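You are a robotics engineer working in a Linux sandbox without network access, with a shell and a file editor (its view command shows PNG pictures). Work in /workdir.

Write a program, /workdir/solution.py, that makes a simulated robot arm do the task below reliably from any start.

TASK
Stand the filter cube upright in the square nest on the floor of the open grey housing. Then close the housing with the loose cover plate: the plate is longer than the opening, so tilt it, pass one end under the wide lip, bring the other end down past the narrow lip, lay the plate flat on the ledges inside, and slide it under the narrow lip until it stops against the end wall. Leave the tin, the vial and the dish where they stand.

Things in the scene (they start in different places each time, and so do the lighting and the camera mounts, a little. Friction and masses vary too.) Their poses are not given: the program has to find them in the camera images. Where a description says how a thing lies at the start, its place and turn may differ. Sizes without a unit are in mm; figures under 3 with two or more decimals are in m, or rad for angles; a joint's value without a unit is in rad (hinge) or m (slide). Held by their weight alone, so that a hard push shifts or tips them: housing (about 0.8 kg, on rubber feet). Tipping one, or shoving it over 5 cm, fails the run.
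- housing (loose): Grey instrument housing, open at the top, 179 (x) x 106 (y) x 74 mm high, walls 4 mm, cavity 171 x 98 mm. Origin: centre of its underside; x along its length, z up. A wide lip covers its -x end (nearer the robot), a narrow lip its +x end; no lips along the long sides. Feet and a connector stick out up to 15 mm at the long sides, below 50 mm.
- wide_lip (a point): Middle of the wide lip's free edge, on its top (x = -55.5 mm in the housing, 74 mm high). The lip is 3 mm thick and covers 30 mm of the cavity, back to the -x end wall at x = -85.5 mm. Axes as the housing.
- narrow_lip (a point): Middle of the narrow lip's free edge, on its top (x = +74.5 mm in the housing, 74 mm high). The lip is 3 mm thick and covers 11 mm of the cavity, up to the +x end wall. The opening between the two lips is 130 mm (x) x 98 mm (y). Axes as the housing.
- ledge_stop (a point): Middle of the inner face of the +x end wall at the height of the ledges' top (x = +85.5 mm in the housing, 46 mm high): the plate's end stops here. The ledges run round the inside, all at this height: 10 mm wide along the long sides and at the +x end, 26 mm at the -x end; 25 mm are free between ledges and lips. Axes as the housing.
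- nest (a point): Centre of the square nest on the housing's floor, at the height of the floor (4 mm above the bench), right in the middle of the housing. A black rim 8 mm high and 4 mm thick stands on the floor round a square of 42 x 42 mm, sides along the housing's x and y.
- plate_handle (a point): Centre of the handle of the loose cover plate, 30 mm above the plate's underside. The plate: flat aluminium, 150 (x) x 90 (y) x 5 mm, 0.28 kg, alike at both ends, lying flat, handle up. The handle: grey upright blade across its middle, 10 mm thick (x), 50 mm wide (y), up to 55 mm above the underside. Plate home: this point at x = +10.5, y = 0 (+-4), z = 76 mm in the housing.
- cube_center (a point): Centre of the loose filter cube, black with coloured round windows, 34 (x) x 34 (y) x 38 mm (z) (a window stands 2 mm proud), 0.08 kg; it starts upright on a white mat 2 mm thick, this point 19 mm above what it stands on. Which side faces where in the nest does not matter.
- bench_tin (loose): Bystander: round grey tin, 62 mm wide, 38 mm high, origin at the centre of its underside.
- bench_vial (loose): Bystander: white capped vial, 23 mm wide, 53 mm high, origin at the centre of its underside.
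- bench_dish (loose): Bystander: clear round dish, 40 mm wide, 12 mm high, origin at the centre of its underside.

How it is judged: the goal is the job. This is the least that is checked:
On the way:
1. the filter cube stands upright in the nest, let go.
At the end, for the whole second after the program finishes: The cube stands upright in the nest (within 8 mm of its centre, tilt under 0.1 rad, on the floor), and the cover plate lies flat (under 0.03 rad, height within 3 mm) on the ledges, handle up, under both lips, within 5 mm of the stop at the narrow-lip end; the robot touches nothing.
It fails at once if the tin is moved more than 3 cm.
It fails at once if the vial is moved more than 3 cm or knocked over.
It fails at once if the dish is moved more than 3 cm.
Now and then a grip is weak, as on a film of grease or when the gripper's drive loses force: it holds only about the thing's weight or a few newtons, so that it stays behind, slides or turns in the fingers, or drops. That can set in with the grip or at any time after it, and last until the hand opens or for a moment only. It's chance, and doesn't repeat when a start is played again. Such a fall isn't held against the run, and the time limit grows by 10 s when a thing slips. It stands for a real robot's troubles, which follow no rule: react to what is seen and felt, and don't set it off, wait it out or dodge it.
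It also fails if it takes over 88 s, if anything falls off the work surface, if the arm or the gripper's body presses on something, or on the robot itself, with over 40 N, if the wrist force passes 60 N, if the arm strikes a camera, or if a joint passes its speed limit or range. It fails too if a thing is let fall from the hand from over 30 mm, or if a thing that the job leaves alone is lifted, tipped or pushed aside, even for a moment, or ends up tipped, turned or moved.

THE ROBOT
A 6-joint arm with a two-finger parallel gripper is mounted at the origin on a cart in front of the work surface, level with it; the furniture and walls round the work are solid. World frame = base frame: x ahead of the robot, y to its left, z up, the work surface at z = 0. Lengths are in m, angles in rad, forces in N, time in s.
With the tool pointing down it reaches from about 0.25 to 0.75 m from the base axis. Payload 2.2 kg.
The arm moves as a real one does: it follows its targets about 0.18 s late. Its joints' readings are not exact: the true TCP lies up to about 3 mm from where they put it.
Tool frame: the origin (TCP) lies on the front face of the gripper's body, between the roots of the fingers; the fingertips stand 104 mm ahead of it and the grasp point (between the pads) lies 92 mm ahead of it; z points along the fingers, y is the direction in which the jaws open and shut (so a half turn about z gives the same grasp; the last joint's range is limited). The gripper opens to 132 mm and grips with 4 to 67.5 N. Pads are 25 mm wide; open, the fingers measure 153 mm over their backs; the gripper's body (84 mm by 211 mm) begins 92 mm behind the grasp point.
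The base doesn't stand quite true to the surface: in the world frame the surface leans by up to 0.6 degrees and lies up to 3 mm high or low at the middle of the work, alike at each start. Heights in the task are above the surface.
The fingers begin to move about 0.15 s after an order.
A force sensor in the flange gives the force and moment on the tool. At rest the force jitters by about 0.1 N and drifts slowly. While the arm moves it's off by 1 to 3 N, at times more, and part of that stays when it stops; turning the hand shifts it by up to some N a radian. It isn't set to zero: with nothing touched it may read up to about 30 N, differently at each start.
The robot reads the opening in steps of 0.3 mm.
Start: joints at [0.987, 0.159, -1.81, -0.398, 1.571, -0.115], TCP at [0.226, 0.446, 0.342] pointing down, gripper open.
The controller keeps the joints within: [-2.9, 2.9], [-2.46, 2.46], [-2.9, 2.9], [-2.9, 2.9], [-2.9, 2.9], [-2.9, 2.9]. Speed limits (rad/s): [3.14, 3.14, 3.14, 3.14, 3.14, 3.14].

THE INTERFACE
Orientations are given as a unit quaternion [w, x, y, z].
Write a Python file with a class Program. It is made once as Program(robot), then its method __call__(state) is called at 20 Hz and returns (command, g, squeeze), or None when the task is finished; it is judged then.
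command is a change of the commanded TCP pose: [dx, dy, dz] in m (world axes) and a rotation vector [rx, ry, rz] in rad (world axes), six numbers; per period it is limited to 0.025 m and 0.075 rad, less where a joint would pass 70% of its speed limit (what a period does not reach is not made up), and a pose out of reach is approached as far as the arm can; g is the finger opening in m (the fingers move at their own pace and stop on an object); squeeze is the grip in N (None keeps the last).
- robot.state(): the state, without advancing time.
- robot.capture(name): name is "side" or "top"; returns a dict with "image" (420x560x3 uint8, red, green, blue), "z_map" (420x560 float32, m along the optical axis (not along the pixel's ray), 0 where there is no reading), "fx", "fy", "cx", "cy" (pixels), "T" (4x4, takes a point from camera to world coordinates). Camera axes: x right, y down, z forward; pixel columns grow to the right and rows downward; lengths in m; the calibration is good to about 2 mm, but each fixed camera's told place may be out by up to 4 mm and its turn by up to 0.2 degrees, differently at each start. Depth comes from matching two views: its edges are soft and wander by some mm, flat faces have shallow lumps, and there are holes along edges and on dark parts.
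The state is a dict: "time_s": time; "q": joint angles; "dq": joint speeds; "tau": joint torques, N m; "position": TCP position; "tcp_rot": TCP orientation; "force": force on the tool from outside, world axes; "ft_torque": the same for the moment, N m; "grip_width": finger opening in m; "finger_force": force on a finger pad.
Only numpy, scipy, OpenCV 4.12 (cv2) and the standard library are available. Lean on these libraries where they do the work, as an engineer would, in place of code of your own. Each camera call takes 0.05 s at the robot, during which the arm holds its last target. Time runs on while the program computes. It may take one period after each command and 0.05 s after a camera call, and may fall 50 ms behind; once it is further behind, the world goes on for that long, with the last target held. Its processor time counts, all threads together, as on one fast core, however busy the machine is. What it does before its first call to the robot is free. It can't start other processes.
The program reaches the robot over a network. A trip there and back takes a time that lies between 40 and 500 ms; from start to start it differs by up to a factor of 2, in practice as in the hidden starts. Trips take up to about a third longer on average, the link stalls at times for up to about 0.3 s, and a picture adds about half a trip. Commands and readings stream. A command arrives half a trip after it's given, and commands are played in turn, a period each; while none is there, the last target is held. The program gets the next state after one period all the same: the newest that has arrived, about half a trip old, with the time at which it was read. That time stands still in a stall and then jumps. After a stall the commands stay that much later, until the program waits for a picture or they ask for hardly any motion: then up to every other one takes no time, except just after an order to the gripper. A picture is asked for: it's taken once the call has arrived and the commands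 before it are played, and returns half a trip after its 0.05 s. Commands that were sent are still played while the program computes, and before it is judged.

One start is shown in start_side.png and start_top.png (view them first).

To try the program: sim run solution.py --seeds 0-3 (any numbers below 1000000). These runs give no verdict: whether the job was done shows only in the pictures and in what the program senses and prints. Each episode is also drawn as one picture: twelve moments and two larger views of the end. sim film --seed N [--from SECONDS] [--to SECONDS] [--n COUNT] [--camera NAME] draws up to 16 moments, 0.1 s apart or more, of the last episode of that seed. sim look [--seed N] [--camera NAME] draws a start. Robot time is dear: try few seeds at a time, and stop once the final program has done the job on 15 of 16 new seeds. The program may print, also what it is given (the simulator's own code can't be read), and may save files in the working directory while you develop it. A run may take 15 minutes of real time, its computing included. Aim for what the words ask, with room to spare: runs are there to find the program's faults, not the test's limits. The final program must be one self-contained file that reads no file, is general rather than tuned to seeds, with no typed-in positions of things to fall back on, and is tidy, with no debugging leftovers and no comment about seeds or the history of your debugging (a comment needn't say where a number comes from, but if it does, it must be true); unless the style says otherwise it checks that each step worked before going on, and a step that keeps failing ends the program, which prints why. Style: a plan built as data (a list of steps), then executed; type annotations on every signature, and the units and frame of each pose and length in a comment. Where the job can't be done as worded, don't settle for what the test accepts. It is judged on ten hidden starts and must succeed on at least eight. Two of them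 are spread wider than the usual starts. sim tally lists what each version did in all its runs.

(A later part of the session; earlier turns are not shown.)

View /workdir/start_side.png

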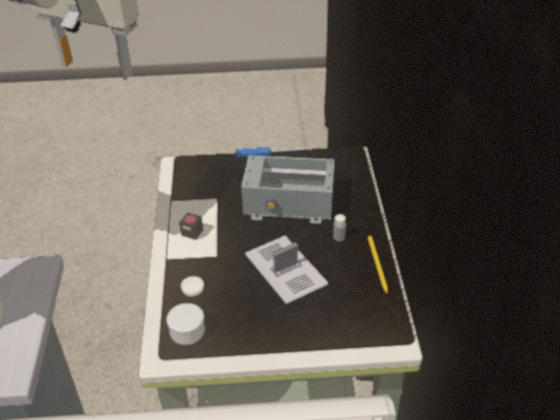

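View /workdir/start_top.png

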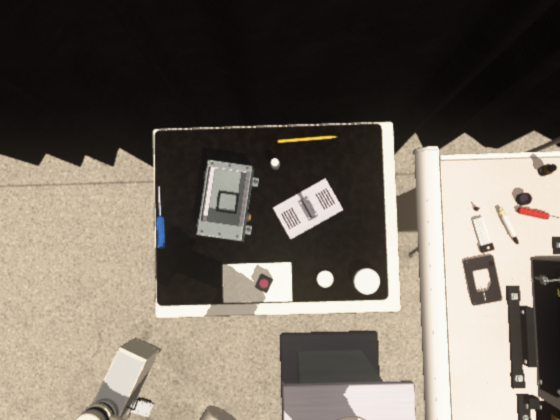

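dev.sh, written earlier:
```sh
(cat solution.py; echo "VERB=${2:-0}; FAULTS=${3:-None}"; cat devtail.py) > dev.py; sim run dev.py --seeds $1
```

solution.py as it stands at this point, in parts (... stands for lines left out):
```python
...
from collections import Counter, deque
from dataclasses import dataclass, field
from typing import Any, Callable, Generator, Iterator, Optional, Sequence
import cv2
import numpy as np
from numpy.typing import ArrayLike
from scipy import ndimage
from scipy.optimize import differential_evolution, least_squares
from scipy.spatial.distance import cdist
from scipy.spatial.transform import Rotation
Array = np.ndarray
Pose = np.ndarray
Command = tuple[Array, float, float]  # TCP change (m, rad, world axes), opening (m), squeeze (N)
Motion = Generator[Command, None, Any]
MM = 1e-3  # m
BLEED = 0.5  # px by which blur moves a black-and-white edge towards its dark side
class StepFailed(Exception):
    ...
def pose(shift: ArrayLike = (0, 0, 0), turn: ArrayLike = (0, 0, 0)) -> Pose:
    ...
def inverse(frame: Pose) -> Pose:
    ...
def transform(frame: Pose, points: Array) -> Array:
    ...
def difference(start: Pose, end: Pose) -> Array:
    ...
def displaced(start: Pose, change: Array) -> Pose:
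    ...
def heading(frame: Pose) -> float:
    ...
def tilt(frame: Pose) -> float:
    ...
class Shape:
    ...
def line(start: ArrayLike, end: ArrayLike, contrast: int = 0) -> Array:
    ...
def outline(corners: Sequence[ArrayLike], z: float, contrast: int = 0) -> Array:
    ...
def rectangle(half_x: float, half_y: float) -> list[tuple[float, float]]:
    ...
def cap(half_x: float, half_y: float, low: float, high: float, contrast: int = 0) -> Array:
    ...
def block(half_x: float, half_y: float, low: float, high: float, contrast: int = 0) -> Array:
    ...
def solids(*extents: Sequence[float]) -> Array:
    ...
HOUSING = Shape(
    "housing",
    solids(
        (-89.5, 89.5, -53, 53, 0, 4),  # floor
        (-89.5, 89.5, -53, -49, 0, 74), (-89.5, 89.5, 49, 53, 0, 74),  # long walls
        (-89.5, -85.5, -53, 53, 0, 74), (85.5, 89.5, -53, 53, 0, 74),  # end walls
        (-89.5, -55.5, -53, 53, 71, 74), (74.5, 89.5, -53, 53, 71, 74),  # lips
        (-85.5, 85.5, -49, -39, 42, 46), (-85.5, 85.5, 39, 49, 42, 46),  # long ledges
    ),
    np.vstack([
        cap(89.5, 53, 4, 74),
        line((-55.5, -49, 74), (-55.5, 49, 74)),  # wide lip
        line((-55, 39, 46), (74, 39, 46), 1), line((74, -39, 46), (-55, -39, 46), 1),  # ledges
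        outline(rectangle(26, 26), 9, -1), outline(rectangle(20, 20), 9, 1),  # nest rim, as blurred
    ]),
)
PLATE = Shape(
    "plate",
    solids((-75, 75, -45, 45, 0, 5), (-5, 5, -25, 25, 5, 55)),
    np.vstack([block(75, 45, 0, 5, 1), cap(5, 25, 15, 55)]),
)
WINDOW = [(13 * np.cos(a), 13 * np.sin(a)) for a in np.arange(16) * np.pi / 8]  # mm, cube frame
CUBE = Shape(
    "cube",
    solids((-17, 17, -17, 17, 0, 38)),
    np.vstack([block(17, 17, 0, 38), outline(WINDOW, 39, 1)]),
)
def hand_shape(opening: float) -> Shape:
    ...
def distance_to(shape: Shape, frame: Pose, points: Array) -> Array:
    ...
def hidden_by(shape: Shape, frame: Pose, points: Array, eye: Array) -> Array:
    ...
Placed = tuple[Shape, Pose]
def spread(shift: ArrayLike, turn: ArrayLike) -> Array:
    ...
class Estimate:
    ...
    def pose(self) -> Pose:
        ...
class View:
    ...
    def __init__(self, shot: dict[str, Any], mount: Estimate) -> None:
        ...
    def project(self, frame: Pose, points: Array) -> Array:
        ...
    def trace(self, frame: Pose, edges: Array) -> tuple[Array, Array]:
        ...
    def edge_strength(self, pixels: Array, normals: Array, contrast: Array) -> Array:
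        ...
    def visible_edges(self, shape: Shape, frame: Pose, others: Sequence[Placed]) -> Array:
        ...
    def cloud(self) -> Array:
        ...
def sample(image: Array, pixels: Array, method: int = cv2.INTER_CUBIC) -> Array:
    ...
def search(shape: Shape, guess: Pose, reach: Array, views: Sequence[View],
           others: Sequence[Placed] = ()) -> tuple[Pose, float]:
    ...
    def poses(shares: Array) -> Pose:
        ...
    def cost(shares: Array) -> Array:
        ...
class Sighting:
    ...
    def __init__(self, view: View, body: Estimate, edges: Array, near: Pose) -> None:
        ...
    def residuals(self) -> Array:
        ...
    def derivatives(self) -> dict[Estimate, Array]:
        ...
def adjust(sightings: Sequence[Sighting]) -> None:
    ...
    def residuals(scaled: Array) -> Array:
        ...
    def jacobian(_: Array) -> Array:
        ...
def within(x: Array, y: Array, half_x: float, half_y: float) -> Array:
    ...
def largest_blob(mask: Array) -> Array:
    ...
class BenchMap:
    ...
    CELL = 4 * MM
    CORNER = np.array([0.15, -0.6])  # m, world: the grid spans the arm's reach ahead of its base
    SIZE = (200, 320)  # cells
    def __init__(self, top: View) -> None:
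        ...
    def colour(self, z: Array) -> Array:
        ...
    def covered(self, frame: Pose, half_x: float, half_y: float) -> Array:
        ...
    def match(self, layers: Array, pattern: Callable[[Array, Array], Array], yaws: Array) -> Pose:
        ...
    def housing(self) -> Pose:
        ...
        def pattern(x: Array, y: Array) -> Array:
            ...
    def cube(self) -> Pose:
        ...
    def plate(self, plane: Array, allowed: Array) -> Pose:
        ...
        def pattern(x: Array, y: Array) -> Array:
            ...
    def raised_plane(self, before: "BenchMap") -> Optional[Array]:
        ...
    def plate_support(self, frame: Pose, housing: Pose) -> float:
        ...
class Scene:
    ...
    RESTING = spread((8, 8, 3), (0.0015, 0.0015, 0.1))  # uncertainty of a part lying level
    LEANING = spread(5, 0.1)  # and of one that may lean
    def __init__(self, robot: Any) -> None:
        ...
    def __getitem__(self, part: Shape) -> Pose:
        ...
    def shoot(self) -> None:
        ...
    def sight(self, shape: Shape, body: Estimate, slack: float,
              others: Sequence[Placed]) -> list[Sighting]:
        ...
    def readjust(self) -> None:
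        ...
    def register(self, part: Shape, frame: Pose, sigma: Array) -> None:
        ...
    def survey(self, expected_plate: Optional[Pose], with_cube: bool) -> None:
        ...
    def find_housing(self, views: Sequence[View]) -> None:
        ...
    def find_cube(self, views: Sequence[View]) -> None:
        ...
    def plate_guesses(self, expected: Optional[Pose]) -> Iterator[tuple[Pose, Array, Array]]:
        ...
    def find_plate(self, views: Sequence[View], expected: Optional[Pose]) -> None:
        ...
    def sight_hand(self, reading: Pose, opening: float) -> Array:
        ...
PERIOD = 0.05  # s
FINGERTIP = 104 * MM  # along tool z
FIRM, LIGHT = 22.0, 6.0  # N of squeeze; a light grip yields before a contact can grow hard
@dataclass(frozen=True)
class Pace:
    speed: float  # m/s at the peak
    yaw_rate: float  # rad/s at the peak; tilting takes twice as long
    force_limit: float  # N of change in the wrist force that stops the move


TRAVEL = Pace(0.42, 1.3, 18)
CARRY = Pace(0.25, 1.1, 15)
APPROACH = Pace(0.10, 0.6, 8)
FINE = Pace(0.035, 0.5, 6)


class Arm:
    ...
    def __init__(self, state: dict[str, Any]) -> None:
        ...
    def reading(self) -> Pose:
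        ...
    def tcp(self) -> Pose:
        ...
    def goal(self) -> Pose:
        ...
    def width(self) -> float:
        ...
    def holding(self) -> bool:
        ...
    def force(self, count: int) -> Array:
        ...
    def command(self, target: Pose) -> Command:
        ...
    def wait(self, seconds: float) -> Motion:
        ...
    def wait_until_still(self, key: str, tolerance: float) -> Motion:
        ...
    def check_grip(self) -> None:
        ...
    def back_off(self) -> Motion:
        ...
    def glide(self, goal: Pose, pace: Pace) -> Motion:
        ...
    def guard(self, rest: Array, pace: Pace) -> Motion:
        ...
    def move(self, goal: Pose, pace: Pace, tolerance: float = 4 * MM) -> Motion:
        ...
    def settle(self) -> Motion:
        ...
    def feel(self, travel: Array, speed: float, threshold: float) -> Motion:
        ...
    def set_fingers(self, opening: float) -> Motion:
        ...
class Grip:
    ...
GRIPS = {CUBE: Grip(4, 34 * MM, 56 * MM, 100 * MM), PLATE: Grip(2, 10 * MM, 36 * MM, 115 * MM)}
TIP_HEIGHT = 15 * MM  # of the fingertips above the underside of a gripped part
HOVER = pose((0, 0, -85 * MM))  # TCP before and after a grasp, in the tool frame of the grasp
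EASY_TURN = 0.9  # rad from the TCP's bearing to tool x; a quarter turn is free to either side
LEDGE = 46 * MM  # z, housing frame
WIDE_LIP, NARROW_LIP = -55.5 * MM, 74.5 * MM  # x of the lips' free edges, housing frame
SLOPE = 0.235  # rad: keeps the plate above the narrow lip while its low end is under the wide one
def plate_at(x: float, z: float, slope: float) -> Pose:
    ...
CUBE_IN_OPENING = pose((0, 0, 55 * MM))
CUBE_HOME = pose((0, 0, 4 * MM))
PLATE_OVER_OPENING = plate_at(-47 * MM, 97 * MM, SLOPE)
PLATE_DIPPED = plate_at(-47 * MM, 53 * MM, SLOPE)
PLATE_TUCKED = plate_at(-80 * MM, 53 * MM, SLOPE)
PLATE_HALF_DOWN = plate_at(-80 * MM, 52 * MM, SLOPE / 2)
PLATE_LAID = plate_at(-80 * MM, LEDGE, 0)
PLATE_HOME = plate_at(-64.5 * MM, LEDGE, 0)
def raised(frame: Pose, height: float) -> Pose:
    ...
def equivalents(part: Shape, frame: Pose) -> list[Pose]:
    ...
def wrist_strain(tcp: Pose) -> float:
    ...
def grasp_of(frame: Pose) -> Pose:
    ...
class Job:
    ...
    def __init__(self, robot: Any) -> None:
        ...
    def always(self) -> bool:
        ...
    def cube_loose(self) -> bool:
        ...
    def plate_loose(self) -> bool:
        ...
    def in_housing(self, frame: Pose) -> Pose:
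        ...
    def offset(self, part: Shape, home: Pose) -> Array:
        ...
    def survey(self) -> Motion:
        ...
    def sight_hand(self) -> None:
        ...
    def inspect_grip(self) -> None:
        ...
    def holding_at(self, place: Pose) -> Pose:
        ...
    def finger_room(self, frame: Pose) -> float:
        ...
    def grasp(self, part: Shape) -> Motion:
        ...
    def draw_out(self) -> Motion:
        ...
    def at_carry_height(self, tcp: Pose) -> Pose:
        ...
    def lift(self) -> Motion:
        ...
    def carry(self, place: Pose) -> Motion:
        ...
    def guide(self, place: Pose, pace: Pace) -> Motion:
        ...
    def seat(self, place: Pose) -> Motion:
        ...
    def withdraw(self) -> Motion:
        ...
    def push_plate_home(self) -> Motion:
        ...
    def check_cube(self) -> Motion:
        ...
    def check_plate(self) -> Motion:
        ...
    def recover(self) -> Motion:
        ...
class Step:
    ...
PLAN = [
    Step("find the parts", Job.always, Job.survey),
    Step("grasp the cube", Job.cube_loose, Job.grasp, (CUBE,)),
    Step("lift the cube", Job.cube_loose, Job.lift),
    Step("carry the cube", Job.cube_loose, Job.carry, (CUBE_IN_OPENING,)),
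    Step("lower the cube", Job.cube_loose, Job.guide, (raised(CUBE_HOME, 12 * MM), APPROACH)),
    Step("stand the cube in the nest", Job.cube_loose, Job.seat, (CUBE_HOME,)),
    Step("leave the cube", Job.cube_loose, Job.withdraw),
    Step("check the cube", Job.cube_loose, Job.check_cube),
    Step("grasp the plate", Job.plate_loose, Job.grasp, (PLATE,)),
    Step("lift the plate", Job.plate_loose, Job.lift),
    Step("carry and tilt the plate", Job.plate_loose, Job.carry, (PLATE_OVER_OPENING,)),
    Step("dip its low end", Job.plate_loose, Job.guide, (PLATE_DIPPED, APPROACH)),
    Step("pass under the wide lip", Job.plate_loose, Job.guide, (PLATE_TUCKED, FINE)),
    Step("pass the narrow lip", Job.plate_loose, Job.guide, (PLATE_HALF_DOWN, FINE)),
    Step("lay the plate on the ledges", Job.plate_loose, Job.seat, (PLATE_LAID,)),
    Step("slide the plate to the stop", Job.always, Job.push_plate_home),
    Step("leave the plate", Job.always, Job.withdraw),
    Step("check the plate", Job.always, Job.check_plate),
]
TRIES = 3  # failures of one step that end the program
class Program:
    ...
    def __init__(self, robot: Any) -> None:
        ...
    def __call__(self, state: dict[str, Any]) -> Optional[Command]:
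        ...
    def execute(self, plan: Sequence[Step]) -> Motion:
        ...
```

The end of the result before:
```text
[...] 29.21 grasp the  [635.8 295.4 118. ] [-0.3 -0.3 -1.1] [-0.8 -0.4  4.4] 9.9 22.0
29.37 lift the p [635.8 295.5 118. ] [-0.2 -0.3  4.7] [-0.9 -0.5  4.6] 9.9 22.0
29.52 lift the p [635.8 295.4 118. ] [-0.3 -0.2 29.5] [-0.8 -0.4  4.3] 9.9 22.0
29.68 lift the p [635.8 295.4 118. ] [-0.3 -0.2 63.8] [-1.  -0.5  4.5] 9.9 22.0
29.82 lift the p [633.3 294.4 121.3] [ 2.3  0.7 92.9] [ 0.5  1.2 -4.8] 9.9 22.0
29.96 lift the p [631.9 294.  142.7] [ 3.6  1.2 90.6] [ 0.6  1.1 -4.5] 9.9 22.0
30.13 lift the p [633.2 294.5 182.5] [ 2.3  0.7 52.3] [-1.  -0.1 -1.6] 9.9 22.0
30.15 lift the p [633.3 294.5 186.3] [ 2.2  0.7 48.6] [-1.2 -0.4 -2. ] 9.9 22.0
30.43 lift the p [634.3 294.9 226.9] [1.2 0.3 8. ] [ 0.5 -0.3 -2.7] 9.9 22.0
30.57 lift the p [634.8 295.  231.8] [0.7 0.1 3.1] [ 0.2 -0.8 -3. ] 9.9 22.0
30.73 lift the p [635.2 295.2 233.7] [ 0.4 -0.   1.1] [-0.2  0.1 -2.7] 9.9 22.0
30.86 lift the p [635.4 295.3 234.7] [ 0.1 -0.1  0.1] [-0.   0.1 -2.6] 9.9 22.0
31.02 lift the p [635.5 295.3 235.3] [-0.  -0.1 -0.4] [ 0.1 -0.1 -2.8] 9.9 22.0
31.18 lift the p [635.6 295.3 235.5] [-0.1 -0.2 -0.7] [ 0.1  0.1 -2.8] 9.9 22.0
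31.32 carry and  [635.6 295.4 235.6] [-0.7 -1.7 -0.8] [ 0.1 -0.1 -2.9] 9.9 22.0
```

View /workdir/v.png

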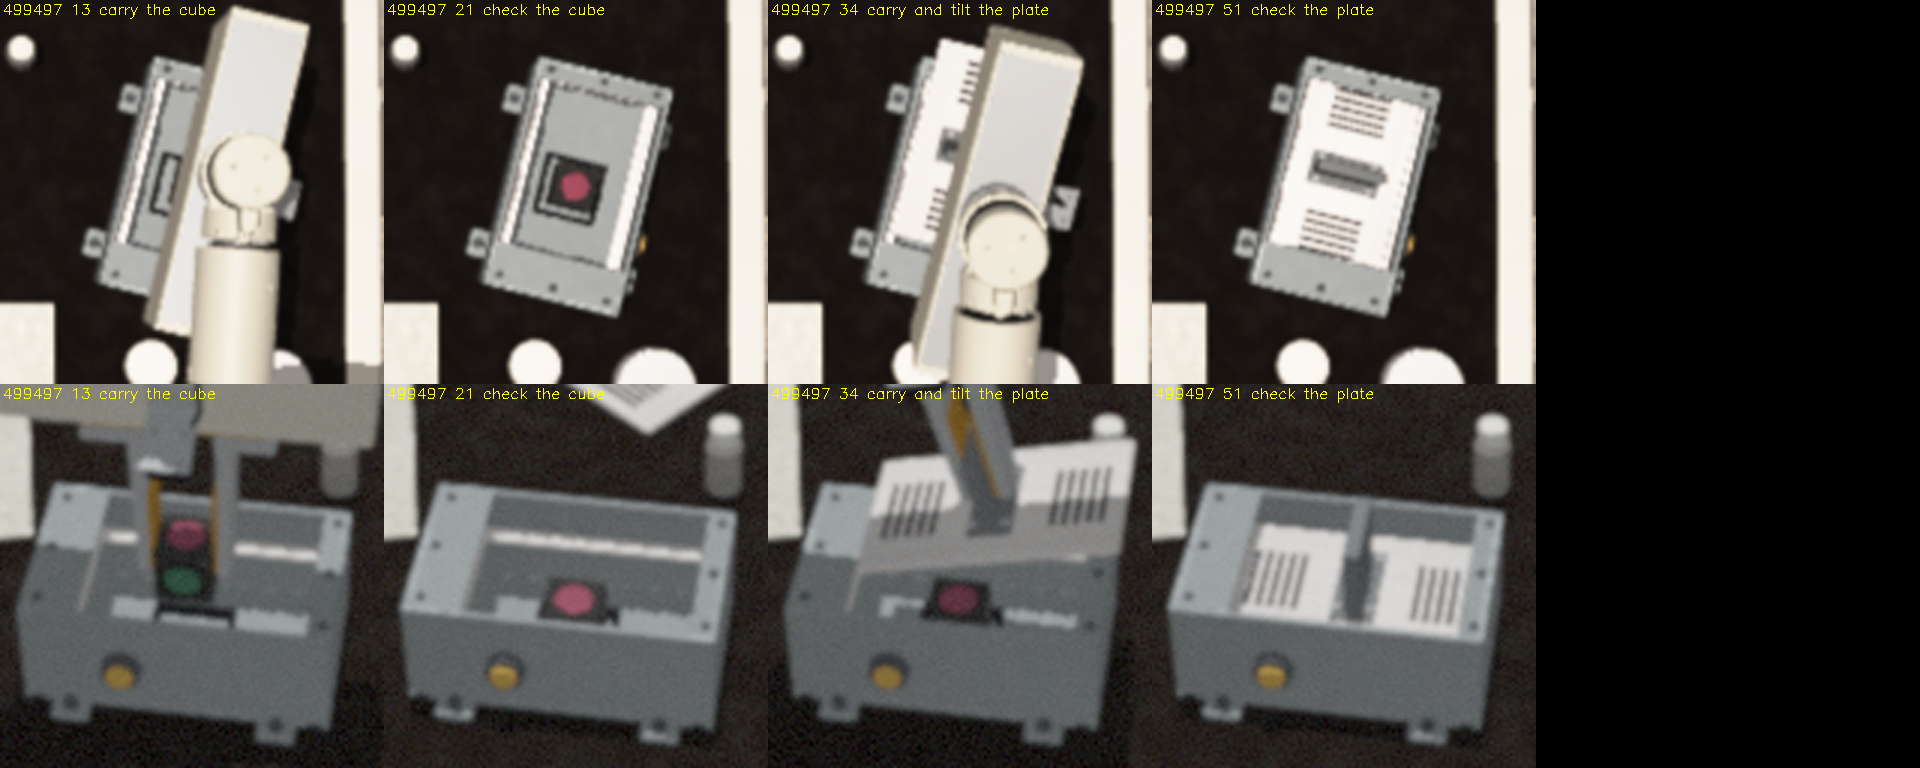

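```bash
cd /workdir; sed -i 's/TRAVEL = Pace(0.42, 1.3, 18)/TRAVEL = Pace(0.48, 1.4, 18)/' solution.py; time bash dev.sh 1-6
```

```text
seed 1: ran (85.16 s, 1.72 s of it while the program computed)
  peaks (forces smoothed over 0.04 s; joint_speed as a share of its limit): {'wrist_N': 13.15, 'joint_speed': 0.43}
  printed:
    0.0 find the parts F[0. 0. 0.] H[550.4 327.1  -3.   -1.1   0.3 221.4] C[-165.6 -111.5    0.5    0.9   -0.5   13.8] P[ -36.2 -254.4  -42.9    1.8    0.4 -493.6]
    7.1 grasp the cube F[3.6 2.9 0.1] err[ 0.1 -0.   0.1 -0.7  0.1  0.1] w34.2 ff21.6
         search cube 2 0.46 [-0.7  0.9 -0.4 -0.   0.   0. ]
         search cube 2 0.44 [-0.5 -0.5 10.4 -0.   0.   0. ]
    13.5 carry the cube F[ 1.  -1.5  2.1] err[-0.3  0.3 -0.4 -0.3 -0.2 -0.3] w34.2 ff21.6
         feel False [ 0.   0.  -6.9] part [0.1 0.7 1.9]
    20.5 check the cube F[ 2.2 -3.4  1.1] H[550.6 325.5  -3.   -2.5   0.4 221.3] C[  -9.7  -10.7    7.3 -220.2  238.5   25.6] P[ -36.3 -254.1  -42.8    3.8    0.9 -493.5]
    'check the cube' failed: the cube is not upright in the nest
    21.8 find the parts F[0. 0. 0.] H[550.6 325.3  -2.9  -3.5   0.7 221.3] C[  -8.7   -1.9    0.2 -167.1  172.2  -17.2] P[ -36.2 -254.1  -43.1    5.3    1.2 -493.8]
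    29.1 grasp the cube F[ 3.3  3.1 -3.1] err[-0.2  0.4 -0.2 -0.4 -0.  -0.4] w36.3 ff21.3
    30.9 lift the cube F[ 3.6  0.3 -7.1] 
         search cube 2 0.37 [-0.1  0.9  0.9  0.  -0.   0. ]
         search cube 2 0.43 [ 0.2  1.  13.5  0.  -0.   0. ]
    35.1 carry the cube F[-0.8 -0.9  2.7] err[-0.3  1.2 -0.2 15.4  3.3 -0.7] w36.3 ff21.1
    37.3 stand the cube in the nest F[-4.9 -1.9 13.1] 
    'stand the cube in the nest' failed: the hand met something on its way
         feel False [ 1.2  0.6 -9.7] part [3.7 1.3 1.5]
    42.6 find the parts F[ 2.3 -2.7  5.1] H[545.8 325.9  -3.9  -3.6   0.5 210.8] C[  6.5   5.6  12.2 -69.   69.7 -46.7] P[ -29.3 -253.8  -43.4    5.9    1.7 -484.7]
    49.8 grasp the cube F[ 3.2 -2.6 -1. ] err[-0.  -0.4 -0.1 -0.2 -0.  -0.3] w35.0 ff21.2
    51.6 lift the cube F[-0.5  0.1 -4.9] 
         search cube 2 0.44 [-0.2 -0.6 -1.  -0.  -0.   0. ]
         search cube 2 0.43 [ 0.5 -0.4  8.7 -0.  -0.   0. ]
    55.5 carry the cube F[-0.   0.2  2.1] err[ 0.2 -0.8  0.2 -1.   0.  -0.3] w35.0 ff21.2
         feel True [ 0.1 -0.  -1.6] part [ 0.7 -0.1  7. ]
    59.2 stand the cube in the nest F[-3.4 -1.1 13.6] 
    61.3 check the cube F[ 1.9 -4.4 -0.8] H[545.8 325.6  -3.8  -4.2   1.  211.3] C[  -0.2   -9.     1.7 -334.6   -9.3  -34.4] P[ -29.4 -253.7  -43.3    6.9    1.7 -485.3]
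    'check the cube' failed: the cube is not upright in the nest
    62.5 find the parts F[0. 0. 0.] H[545.7 325.5  -3.7  -4.6   1.4 211.5] C[   0.6   -8.5    1.1 -323.9  -22.6  -34.4] P[ -29.4 -253.7  -43.5    7.8    1.6 -486.6]
    69.5 grasp the cube F[0.4 3.1 3.4] err[-0.   0.1  0.1 -0.  -0.3  0.1] w34.2 ff21.7
    71.3 lift the cube F[ 0.6  0.8 -3.8] 
         search cube 2 0.46 [-0.6  1.   1.   0.  -0.   0. ]
         search cube 2 0.43 [-0.3  0.9 10.1  0.  -0.   0. ]
    75.5 carry the cube F[ 0.3 -0.9  1.8] err[-0.3 -0.3  0.   0.7  0.3 -0.1] w34.2 ff21.7
         feel False [ 0. -0. -7.] part [-0.1 -0.1  0.9]
    82.6 check the cube F[-1.6 -2.3  3.4] H[545.7 324.2  -3.   -5.3   1.6 213.3] C[ -10.1   -9.8    8.1 -143.1  270.3   49.6] P[ -29.7 -253.7  -43.6    8.8    1.8 -486.3]
    'check the cube' failed: the cube is not upright in the nest
    giving up: 'check the cube' failed 3 times
    key 501749
seed 2: stopped at 108.01 s: out of time (108.01 s, 2.08 s of it while the program computed)
  peaks (forces smoothed over 0.04 s; joint_speed as a share of its limit): {'wrist_N': 36.85, 'joint_speed': 0.36}
  printed:
    0.0 find the parts F[0. 0. 0.] H[ 589.7  103.1   -0.5   -0.9   -0.1 -197.3] C[-209.9   76.    -2.1    1.     0.5 -718. ] P[-40.1 181.2 -45.8   1.1  -0.1 145. ]
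    6.3 grasp the cube F[-1.7 -0.9  2.4] err[-0.4 -0.  -0.1 -0.4  0.1 -1.4] w34.2 ff21.8
    8.0 lift the cube F[ 0.5  0.1 -4.3] 
         search cube 2 0.5 [ 0.1  0.6 -0.2 -0.   0.   0. ]
         search cube 2 0.52 [ 0.1 -0.6  9.1 -0.   0.   0. ]
    12.7 carry the cube F[2.2 2.1 1.5] err[ 0.2  0.3 -0.6  0.1  0.2 -2.7] w34.2 ff21.8
         feel True [ 0.2  0.7 -3.2] part [0.5 0.9 5.6]
    16.6 stand the cube in the nest F[-3.2 -0.1 11.2] 
    19.0 check the cube F[4.1 0.4 2.4] H[ 586.3  103.3   -1.6   -1.7    0.2 -199.2] C[   3.8   -9.3    2.1 -234.1  -47.8   35.3] P[-40.  181.  -45.5   2.1  -0.2 145.8]
    'check the cube' failed: the cube is not upright in the nest
    20.1 find the parts F[0. 0. 0.] H[ 586.2  103.2   -1.6   -2.2    0.4 -199.1] C[   2.1   -9.3    2.3 -216.    -5.1   13.5] P[-40.  181.1 -45.6   2.8  -0.4 145.1]
    26.8 grasp the cube F[-0.7 -0.   3.2] err[ 0.1  0.3 -0.3  0.4  0.3 -1.5] w33.9 ff22.0
    28.6 lift the cube F[-0.9  0.7 -4.7] 
    'lift the cube' failed: the part slipped out of the fingers
    32.3 find the parts F[2.1 3.3 4.2] H[ 586.3  103.6   -1.9   -2.6    0.4 -201.3] C[  11.6   -9.     5.8  -80.8 -473.7 -654.2] P[-40.3 181.  -45.6   3.5  -0.3 146.3]
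    32.3 grasp the cube F[0. 0. 0.] err[ 0.1  0.3 -0.3  0.4  0.3 -1.5] w56.1 ff0.0
    'grasp the cube' failed: there is no room for the fingers beside the cube
    33.6 find the parts F[0. 0. 0.] H[ 586.3  103.5   -2.    -3.1    0.3 -200.8] C[  -0.4   -9.1    1.4 -240.4  -77.3  -31. ] P[-40.3 181.1 -45.4   4.2  -0.1 145.6]
    40.4 grasp the cube F[-2.   3.8  1.7] err[-0.3 -0.1 -0.  -0.2 -0.  -1.2] w35.0 ff21.6
    42.2 lift the cube F[ 5.4  1.1 -4.8] 
         search cube 2 0.48 [ 0.8 -0.5 -0.2 -0.   0.   0. ]
         search cube 2 0.47 [ 0.3 -0.7 11.2 -0.   0.   0. ]
    48.1 carry the cube F[-0.1 -1.2  1.6] err[-0.1 -0.5 -0.4  0.7  0.3 -0.8] w35.0 ff21.5
    50.3 stand the cube in the nest F[-3.8 -2.3  8.1] 
    'stand the cube in the nest' failed: the hand met something on its way
         feel True [ 0.6  0.1 -2.4] part [1.7 0.9 6.7]
    54.9 find the parts F[-2.2  0.8  1.9] H[ 585.5  103.8   -2.1   -3.6    0.5 -201.2] C[  3.3  -9.    9.7 -42.9  14.1   6.9] P[-39.1 181.3 -45.4   5.   -0.1 145.9]
    62.0 grasp the cube F[ 1.2 -1.6 -3.9] err[-0.2  0.5 -0.   0.3  0.4 -0.9] w33.9 ff22.0
    63.6 lift the cube F[ 0.7  0.2 -3.8] 
         search cube 2 0.46 [ 0.9 -0.2 -0.8 -0.   0.  -0. ]
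         search cube 2 0.47 [ 0.7  0.6  9.6 -0.   0.  -0. ]
    66.7 carry the cube F[-2.   0.4  0.3] err[-0.  -0.  -0.1  0.2 -0.4 -0.6] w33.9 ff22.0
    68.9 stand the cube in the nest F[-15.9  -7.9  33.2] 
    'stand the cube in the nest' failed: the hand met something on its way
         feel False [ -1.    0.3 -16.3] part [ 2.4  0.3 -3. ]
    74.4 find the parts F[-1.3 -5.8  3.6] H[ 585.4  104.1   -2.3   -4.2    0.7 -200.4] C[  2.6  18.8   6.8 402.   10.2   2.3] P[-39.1 181.7 -45.7   5.8  -0.2 145.3]
    81.1 grasp the cube F[-0.4 -0.2  3.3] err[-0.2  0.1 -0.2 -0.1  0.6 -0.6] w33.9 ff22.0
    82.8 lift the cube F[ 1.2  1.7 -4.5] 
         search cube 2 0.47 [ 0.8 -1.   0.9  0.  -0.   0. ]
         search cube 2 0.46 [ 0.7 -0.9 12.3  0.  -0.   0. ]
    86.9 carry the cube F[0.4 1.8 1.8] err[-0.2  0.5 -0.2 -0.5  0.2 -1.2] w33.9 ff22.0
         feel True [ 0.3  0.1 -4.7] part [0.5 0.2 3.2]
    91.1 stand the cube in the nest F[-2.4  1.   9.9] 
    93.5 check the cube F[-3.1 -0.1  2.2] H[ 585.3  104.    -2.1   -4.6    0.8 -199.8] C[  -0.1   -9.4    1.5 -258.3  -26.4  -43. ] P[-39.  181.2 -45.1   6.2  -0.1 146.4]
    'check the cube' failed: the cube is not upright in the nest
    94.7 find the parts F[0. 0. 0.] H[ 585.3  104.    -2.1   -4.8    0.9 -199.6] C[   6.8  -10.1    3.1 -272.5 -228.8  -87.3] P[-39.  181.3 -45.2   6.7  -0.  144.8]
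    101.5 grasp the cube F[-1.   0.3  4.4] err[-0.5 -0.2  0.2  0.1 -0.2 -0.7] w37.4 ff20.8
    103.2 lift the cube F[-0.4 -0.6 -5.1] 
         search cube 2 0.41 [ 0.9 -1.  -0.5 -0.  -0.   0. ]
         search cube 2 0.41 [ 1.3 -0.9 10.7 -0.  -0.   0. ]
    106.9 carry the cube F[ 1.2 -0.6  0.4] err[ 0.4 -0.4 -0.6  0.  -0.3 -0.5] w37.4 ff20.7
seed 3: ran (98.73 s, 1.77 s of it while the program computed)
  peaks (forces smoothed over 0.04 s; joint_speed as a share of its limit): {'wrist_N': 29.35, 'joint_speed': 0.41}
  printed:
    0.0 find the parts F[0. 0. 0.] H[578.6 289.5  -3.   -1.5  -0.5  36.4] C[-191.   -72.3    0.2    1.4    0.3   72.1] P[  18.5 -208.4  -42.8    1.5    0.9 -127.2]
    6.5 grasp the cube F[1.5 1.7 1.7] err[ -0.1   0.2   0.2 -12.8  -0.9  -1.4] w33.9 ff22.0
    8.3 lift the cube F[ 1.5  0.5 -3.9] 
         search cube 2 0.43 [-0.9  0.9  0.6 -0.   0.   0. ]
         search cube 2 0.41 [ 0.4  0.5  9.6 -0.   0.   0. ]
    12.7 carry the cube F[-2.1  0.8  1.1] err[-0.1  1.6 -0.2 -0.4  0.1 -0.3] w33.9 ff22.0
    14.9 stand the cube in the nest F[-8.  -4.9 27.2] 
    'stand the cube in the nest' failed: the hand met something on its way
         feel False [  0.2   0.1 -17.3] part [ 5.   2.6 -1.6]
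    20.4 find the parts F[ 3.6 -2.9  2.1] H[577.7 291.1  -2.7  -2.7  -1.   34.5] C[   1.1  -10.6    2.6 -337.2  -14.     8. ] P[  18.7 -208.3  -43.1    2.7    1.7 -126.7]
    26.9 grasp the cube F[-1.3  3.6  0.3] err[-0.2  0.8  0.  -0.3  0.1 -0.5] w33.9 ff8.9
    'lift the cube' failed: the part slipped out of the fingers
    31.5 find the parts F[ 1.9 -2.8  2. ] H[577.7 291.9  -2.8  -3.7  -1.7  33.4] C[  -8.1  -10.9    2.7 -247.9   61.4  -18.1] P[  18.7 -208.2  -43.2    3.6    2.9 -125.5]
    38.2 grasp the cube F[ 1.4 -2.7  3.8] err[-0.1  0.3 -0.2 -0.6  0.6 -0.4] w34.7 ff21.6
    40.0 lift the cube F[6.2 1.7 2.9] 
         search cube 2 0.46 [ 0.2  0.8  0.5  0.  -0.   0. ]
         search cube 2 0.53 [-0.2 -0.7 13.5  0.  -0.   0. ]
    43.7 carry the cube F[0.7 1.4 0.6] err[ 0.2 -0.3 -0.2 -0.   0.4 -0.4] w34.7 ff21.6
    45.9 stand the cube in the nest F[-8.5 -3.  24.2] 
    'stand the cube in the nest' failed: the hand met something on its way
         feel False [  0.6  -0.3 -14.2] part [ 4.3  1.6 -0.7]
    51.4 find the parts F[ 3.  -1.1 -0.1] H[561.1 289.6  -3.   -0.9  -0.2  29.4] C[ 12.6   8.6  10.7 -72.8  -6.    2. ] P[  36.2 -205.   -42.9    0.8    1.7 -122. ]
    57.8 grasp the cube F[ 2.3  2.  -0.9] err[-0.2  0.2  0.2 -0.4 -0.2 -0.5] w33.9 ff22.0
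    59.5 lift the cube F[-1.1  0.8 -4.3] 
         search cube 2 0.44 [-0.7  0.9 -0.4 -0.  -0.   0. ]
         search cube 2 0.43 [ 0.  -0.6  9.4 -0.  -0.   0. ]
    63.0 carry the cube F[-0.7 -0.1  2.5] err[-0.1 -0.1 -0.1 -0.7  0.3 -0.2] w33.9 ff22.0
         feel True [ 0.3  0.1 -0.2] part [ 0.5 -0.   7.9]
    66.4 stand the cube in the nest F[-1.4  1.6  8.8] 
    68.5 check the cube F[-1.7  3.5 -0.8] H[561.2 289.   -2.9  -2.3  -0.4  29.1] C[   0.8   -1.2   -2.2 -160.5  -21.2    4.7] P[  36.3 -204.7  -43.1    2.3    2.4 -121.6]
    'check the cube' failed: the cube is not upright in the nest
    69.8 find the parts F[0. 0. 0.] H[561.2 289.   -3.   -3.4  -0.5  29.5] C[   0.6   -0.2   -1.9 -130.1  -14.1  -14.1] P[  36.2 -204.7  -43.2    3.3    2.9 -121.6]
    77.0 grasp the plate F[-3.6  1.3 -1.3] err[ 0.7  1.1 -1.2  1.   0.5 -1. ] w9.9 ff22.0
    78.9 lift the plate F[-1.4 -0.6 -6.6] 
         search plate 2 0.49 [ 1.  -0.5 -0.1 -0.  -0.   0. ]
         search plate 2 0.5 [  1.5  -0.9  19.7 -33.   -0.   -0. ]
    81.8 carry and tilt the plate F[ 2.4 -1.3  0.1] err[-0.9  0.1  0.1 -0.1 -0.1 -0.7] w9.9 ff22.0
         feel True [ 0.8  0.4 -2.2] part [-3.9  0.4 47.7]
    90.2 lay the plate on the ledges F[-1.8 -0.7 10.1] 
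         feel True [ 3.4  0.4 -0.1] part [14.2  0.2 45.8]
    94.5 slide the plate to the stop F[-11.1  -1.7   7.8] 
    95.0 leave the plate F[ 0.1 -0.3 -3.6] 
    96.5 check the plate F[ 2.6 -2.7  4.8] H[561.3 290.3  -3.6  -2.6  -0.4  32.7] C[   0.4   -1.1   -1.9 -131.   -16.1  -17.1] P[ 0.5  0.1  1.3 -0.4 -0.1 -5. ]
    done: the cube is in the nest and the plate is against its stop
    key 501734
seed 4: ran (60.76 s, 1.51 s of it while the program computed)
  peaks (forces smoothed over 0.04 s; joint_speed as a share of its limit): {'wrist_N': 11.28, 'joint_speed': 0.49}
  printed:
    0.0 find the parts F[0. 0. 0.] H[ 577.2   81.1   -0.7   -0.3    0.2 -206.1] C[-209.    96.6   -2.6    0.6    0.  -377.1] P[ -79.1  191.   -45.9    0.6   -0.7 -979.2]
    6.8 grasp the cube F[ 4.4 -1.6  0.1] err[ 0.1  0.1  0.  -1.2  0.4 -3.3] w33.9 ff22.0
         search cube 2 0.45 [ 0.6 -1.   0.2  0.   0.   0. ]
         search cube 2 0.45 [ 0.1  0.2 10.3  0.   0.   0. ]
    13.4 carry the cube F[-3.8 -0.4  2.4] err[ 0.6  0.8 -0.8  1.5 -0.5 -1.3] w33.9 ff22.0
         feel True [ 0.3  0.  -2.9] part [0.6 0.7 6. ]
    17.3 stand the cube in the nest F[-3.4  0.1 12.1] 
    19.7 check the cube F[-3.5  1.   0.7] H[ 579.3   83.6   -1.7   -0.7    0.5 -209. ] C[  1.2   8.3   0.4 144.1 -32.8 -49.2] P[ -78.7  191.1  -45.7    1.4   -1.3 -979.6]
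    'check the cube' failed: the cube is not upright in the nest
    20.7 find the parts F[0. 0. 0.] H[ 579.3   83.7   -1.8   -1.2    0.7 -209.2] C[  1.8  -0.6  -1.7 -84.8 -52.9 -71.7] P[ -78.8  191.1  -45.8    2.2   -1.8 -979.9]
    27.0 grasp the plate F[-2.2  7.5 -0.5] err[-0.6  0.2  0.1 -0.4  0.1 -0.6] w9.9 ff22.0
    27.7 lift the plate F[ 0.7 -0.7 -3.9] 
    'lift the plate' failed: the part slipped out of the fingers
    31.6 find the parts F[-0.6 -3.2  3.3] H[ 578.9   83.7   -1.8   -1.6    1.1 -209.2] C[  1.8  -0.6  -1.7 -84.6 -54.6 -71.8] P[ -80.2  191.2  -45.7    2.2   -0.6 -977.1]
    38.3 grasp the plate F[ 3.8  0.3 -4.8] err[-0.4 -0.1  0.2 -0.4  0.1 -0.7] w9.9 ff22.0
    40.2 lift the plate F[-0.5  0.1 -6.7] 
         search plate 2 0.56 [ 0.4  0.8 -0.9  0.  -0.   0. ]
         search plate 2 0.58 [-0.4  2.  17.9 10.2 -0.   0. ]
    44.0 carry and tilt the plate F[ 0.9 -3.2  1.3] err[ 0.6  0.8 -0.6  1.1 -0.5 -0.2] w9.9 ff22.0
         feel True [ 1.4  0.1 -2.8] part [-3.  1. 48.]
    52.4 lay the plate on the ledges F[-2.2  0.  10.7] 
         feel True [ 2.5 -0.5 -0.1] part [13.5  0.6 46.8]
    56.2 slide the plate to the stop F[-9.   3.1  6.9] 
    58.5 check the plate F[ 1.7 -2.6  3.4] H[ 579.    83.8   -0.4   -1.4    1.3 -209.1] C[  1.7  -0.7  -2.9 -84.2 -60.  -72.6] P[ 0.7  6.3 -3.5 -0.  -0.1  0. ]
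    done: the cube is in the nest and the plate is against its stop
    key 503531
seed 5: stopped at 98.01 s: out of time (98.01 s, 2.01 s of it while the program computed)
  peaks (forces smoothed over 0.04 s; joint_speed as a share of its limit): {'wrist_N': 32.78, 'joint_speed': 0.4}
  printed:
    0.0 find the parts F[0. 0. 0.] H[ 567.7  301.1   -1.5   -1.2   -0.3 -107.5] C[-141.5  -86.6   -0.8    1.2    0.6   43.8] P[  33.3 -168.8  -43.8    1.5    0.4  314.8]
    6.2 grasp the cube F[-2.1 -1.2  2.3] err[ -0.    0.1   0.  -10.6   1.   -2.9] w34.2 ff21.6
         search cube 2 0.47 [-0.3  0.8  0.9  0.   0.   0. ]
         search cube 2 0.47 [-0.1  0.8 12.7  0.   0.   0. ]
    12.1 carry the cube F[-0.4  1.1  2. ] err[ 0.1  1.2 -0.7 -0.7  0.3 -0.5] w33.9 ff19.4
    14.2 stand the cube in the nest F[-4.3 -3.7 17.8] 
    'stand the cube in the nest' failed: the hand met something on its way
         feel False [ -0.1   0.3 -13. ] part [ 2.2  2.5 -0.5]
    19.3 find the parts F[ 2.4 -1.8  1.2] H[ 567.4  301.3   -2.4   -2.4   -0.4 -109.4] C[  2.3  -3.2   3.7 -46.8  32.2 -18.8] P[  33.4 -168.9  -43.6    2.9    0.5  316. ]
    25.9 grasp the cube F[-4.1  1.  -0.8] err[-0.   0.6 -0.1 -0.4  0.8 -0.3] w34.2 ff21.8
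    27.7 lift the cube F[ 0.2  0.4 -4.7] 
         search cube 2 0.43 [-0.1  0.1 -0.1  0.  -0.  -0. ]
         search cube 2 0.47 [-0.2  0.9 12.8  0.  -0.  -0. ]
    31.1 carry the cube F[0.4 0.  1.6] err[-0.1 -0.1  0.3 -0.1  0.6 -0.5] w34.2 ff21.8
         feel True [ 0.4  0.1 -0.7] part [0.7 0.1 7.3]
    34.5 stand the cube in the nest F[-3. -3. 11.] 
    36.6 check the cube F[-0.2 -0.3  4.9] H[ 567.4  302.9   -2.9   -2.9   -0.5 -109.3] C[ -9.7  -2.4   5.3 -57.7 252.3  45.3] P[  33.3 -168.8  -43.7    3.4    0.7  314.7]
    'check the cube' failed: the cube is not upright in the nest
    37.6 find the parts F[0. 0. 0.] H[ 567.4  302.9   -3.    -3.3   -0.6 -108.6] C[ 1.4  4.4  2.8 94.1  4.4 25.1] P[  33.2 -168.8  -43.8    4.1    1.   314.3]
    44.3 grasp the plate F[-5.1 -0.3  6.1] err[ 0.6  0.3 -0.2 -0.2  1.1 -0.6] w9.9 ff22.0
    46.1 lift the plate F[ 0.4 -1.5 -6.6] 
         search plate 2 0.46 [ 0.9  0.7 -0.5  0.  -0.   0. ]
         search plate 2 0.5 [  -1.3   -1.7    5.1 -298.5   -0.     0. ]
    49.1 carry and tilt the plate F[ 0.2  1.5 -1.5] err[-0.6  0.1 -0.1  0.1  0.1 -0.5] w9.9 ff22.0
    55.8 lay the plate on the ledges F[-2.3 -1.4 10.2] 
    'lay the plate on the ledges' failed: the hand met something on its way
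         feel True [ 0.1 -0.2 -1.3] part [-3.5  0.4 50.7]
    59.6 find the parts F[ 3.5 -1.3  1.3] H[ 567.5  304.3   -3.    -3.3   -0.5 -110.5] C[ 1.4  3.5  2.8 94.8  4.6 27. ] P[  33.6 -169.6  -43.9    4.     0.9  316.2]
    'find the parts' failed: the plate is not in view with its handle up
    60.8 find the parts F[0. 0. 0.] H[ 567.8  303.4   -2.4   -3.4   -0.7 -109. ] C[ 1.   4.4  2.  94.9  7.3 24.9] P[-14.6   0.9   3.9  70.   16.8   9.4]
    67.1 grasp the plate F[-3.3  0.8  0.5] err[-0.2  0.1  0.1 -0.5  0.2 -0.7] w9.9 ff21.9
    70.0 lift the plate F[ -0.2   0.8 -12.1] 
         search plate 2 0.53 [ 0.2 -1.  -0.4  0.  -0.  -0. ]
         search plate 2 0.58 [  -1.4   -4.7    9.8 -256.8    0.    -0. ]
    72.7 carry and tilt the plate F[-2.   1.   7.2] err[-0.2  0.1 -0.1  0.   0.2 -0.7] w9.9 ff22.0
    74.0 dip its low end F[-2.4  0.2 20. ] 
    'dip its low end' failed: the hand met something on its way
         feel True [ 1.3  0.2 -7.6] part [32.   3.3 69.5]
    'recover' failed: the hand met something on its way
    'recover' failed: the hand met something on its way
    82.7 find the parts F[3.3 0.7 1.3] H[ 572.6  304.6   -1.5   -4.9   -1.  -124.1] C[-4.1  2.7  0.4 96.4  9.5 39.2] P[ 2.  -8.9 27.6  6.3 13.8  9. ]
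    89.1 grasp the plate F[ 2.3 -3.  -0.6] err[ 0.1  0.1 -0.1 -0.5  0.7 -0.8] w9.9 ff21.9
    90.6 lift the plate F[-1.9 -0.4 -4.7] 
         search plate 2 0.47 [ 0.8 -1.   0.9  0.  -0.  -0. ]
         search plate 2 0.54 [  -0.8   -3.4    6.7 -299.9   -0.    -0. ]
    the plate has shifted in the fingers; allowing for it
    94.4 carry and tilt the plate F[-2.2 -1.1 -0.2] err[-0.4  0.  -0.2  0.2  0.5 -0.6] w9.9 ff21.9
    97.7 pass under the wide lip F[1.5 4.8 2.2] 
seed 6: stopped at 26.63 s: the arm or the gripper's body pressed on something with over 40 N (gripper body/arm wrist3 on scope_camera_c0) (26.63 s, 0.63 s of it while the program computed)
  peaks (forces smoothed over 0.04 s; joint_speed as a share of its limit): {'wrist_N': 41.55, 'joint_speed': 0.46}
  printed:
    0.0 find the parts F[0. 0. 0.] H[592.  114.8  -0.7   0.2   0.1 -62. ] C[-194.4  134.2   -0.6   -0.1   -0.1  566.9] P[  9.7 217.1 -47.6   0.2   0.1 929. ]
    6.6 grasp the cube F[-4.   1.2 -0.9] err[-0.2  0.1  0.2 -0.5  0.7 -3.9] w35.2 ff21.0
         search cube 2 0.51 [ 0.6 -0.  -0.2 -0.  -0.   0. ]
         search cube 2 0.54 [ 0.8 -0.   7.4 -0.  -0.   0. ]
    12.9 carry the cube F[3.5 0.6 1.5] err[ 0.3  0.5 -0.9 -0.3  0.8 -1.1] w35.2 ff21.0
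         feel True [ 0.1 -0.  -1.2] part [0.6 0.7 7.8]
    16.7 stand the cube in the nest F[-2.9  0.  10.8] 
    19.1 check the cube F[ 4.3 -0.4 -1.5] H[589.8 116.4  -0.8   0.1   0.3 -65. ] C[   8.2   -9.     1.6 -203.8 -256.1 -421.2] P[  9.6 217.1 -47.7   0.5   0.2 929.5]
    'check the cube' failed: the cube is not upright in the nest
    20.1 find the parts F[0. 0. 0.] H[589.7 116.4  -0.7   0.    0.4 -65.3] C[   3.2 -580.1   -2.2    0.1   -0.4 -480.2] P[  9.6 217.2 -47.8   0.9   0.2 930.6]
    26.5 grasp the cube F[-6.  10.  24.2] err[ 1.6 -0.1 -1.3  0.   0.1 -0.2] w56.1 ff0.0
seed 1 drawn, picture: /workdir/pics/film_14_1.png
seed 2 drawn, picture: /workdir/pics/film_14_2.png
seed 3 drawn, picture: /workdir/pics/film_14_3.png
seed 4 drawn, picture: /workdir/pics/film_14_4.png
seed 5 drawn, picture: /workdir/pics/film_14_5.png
seed 6 drawn, picture: /workdir/pics/film_14_6.png
6 run

real	1m55.895s
user	0m0.025s
sys	0m0.013s
```

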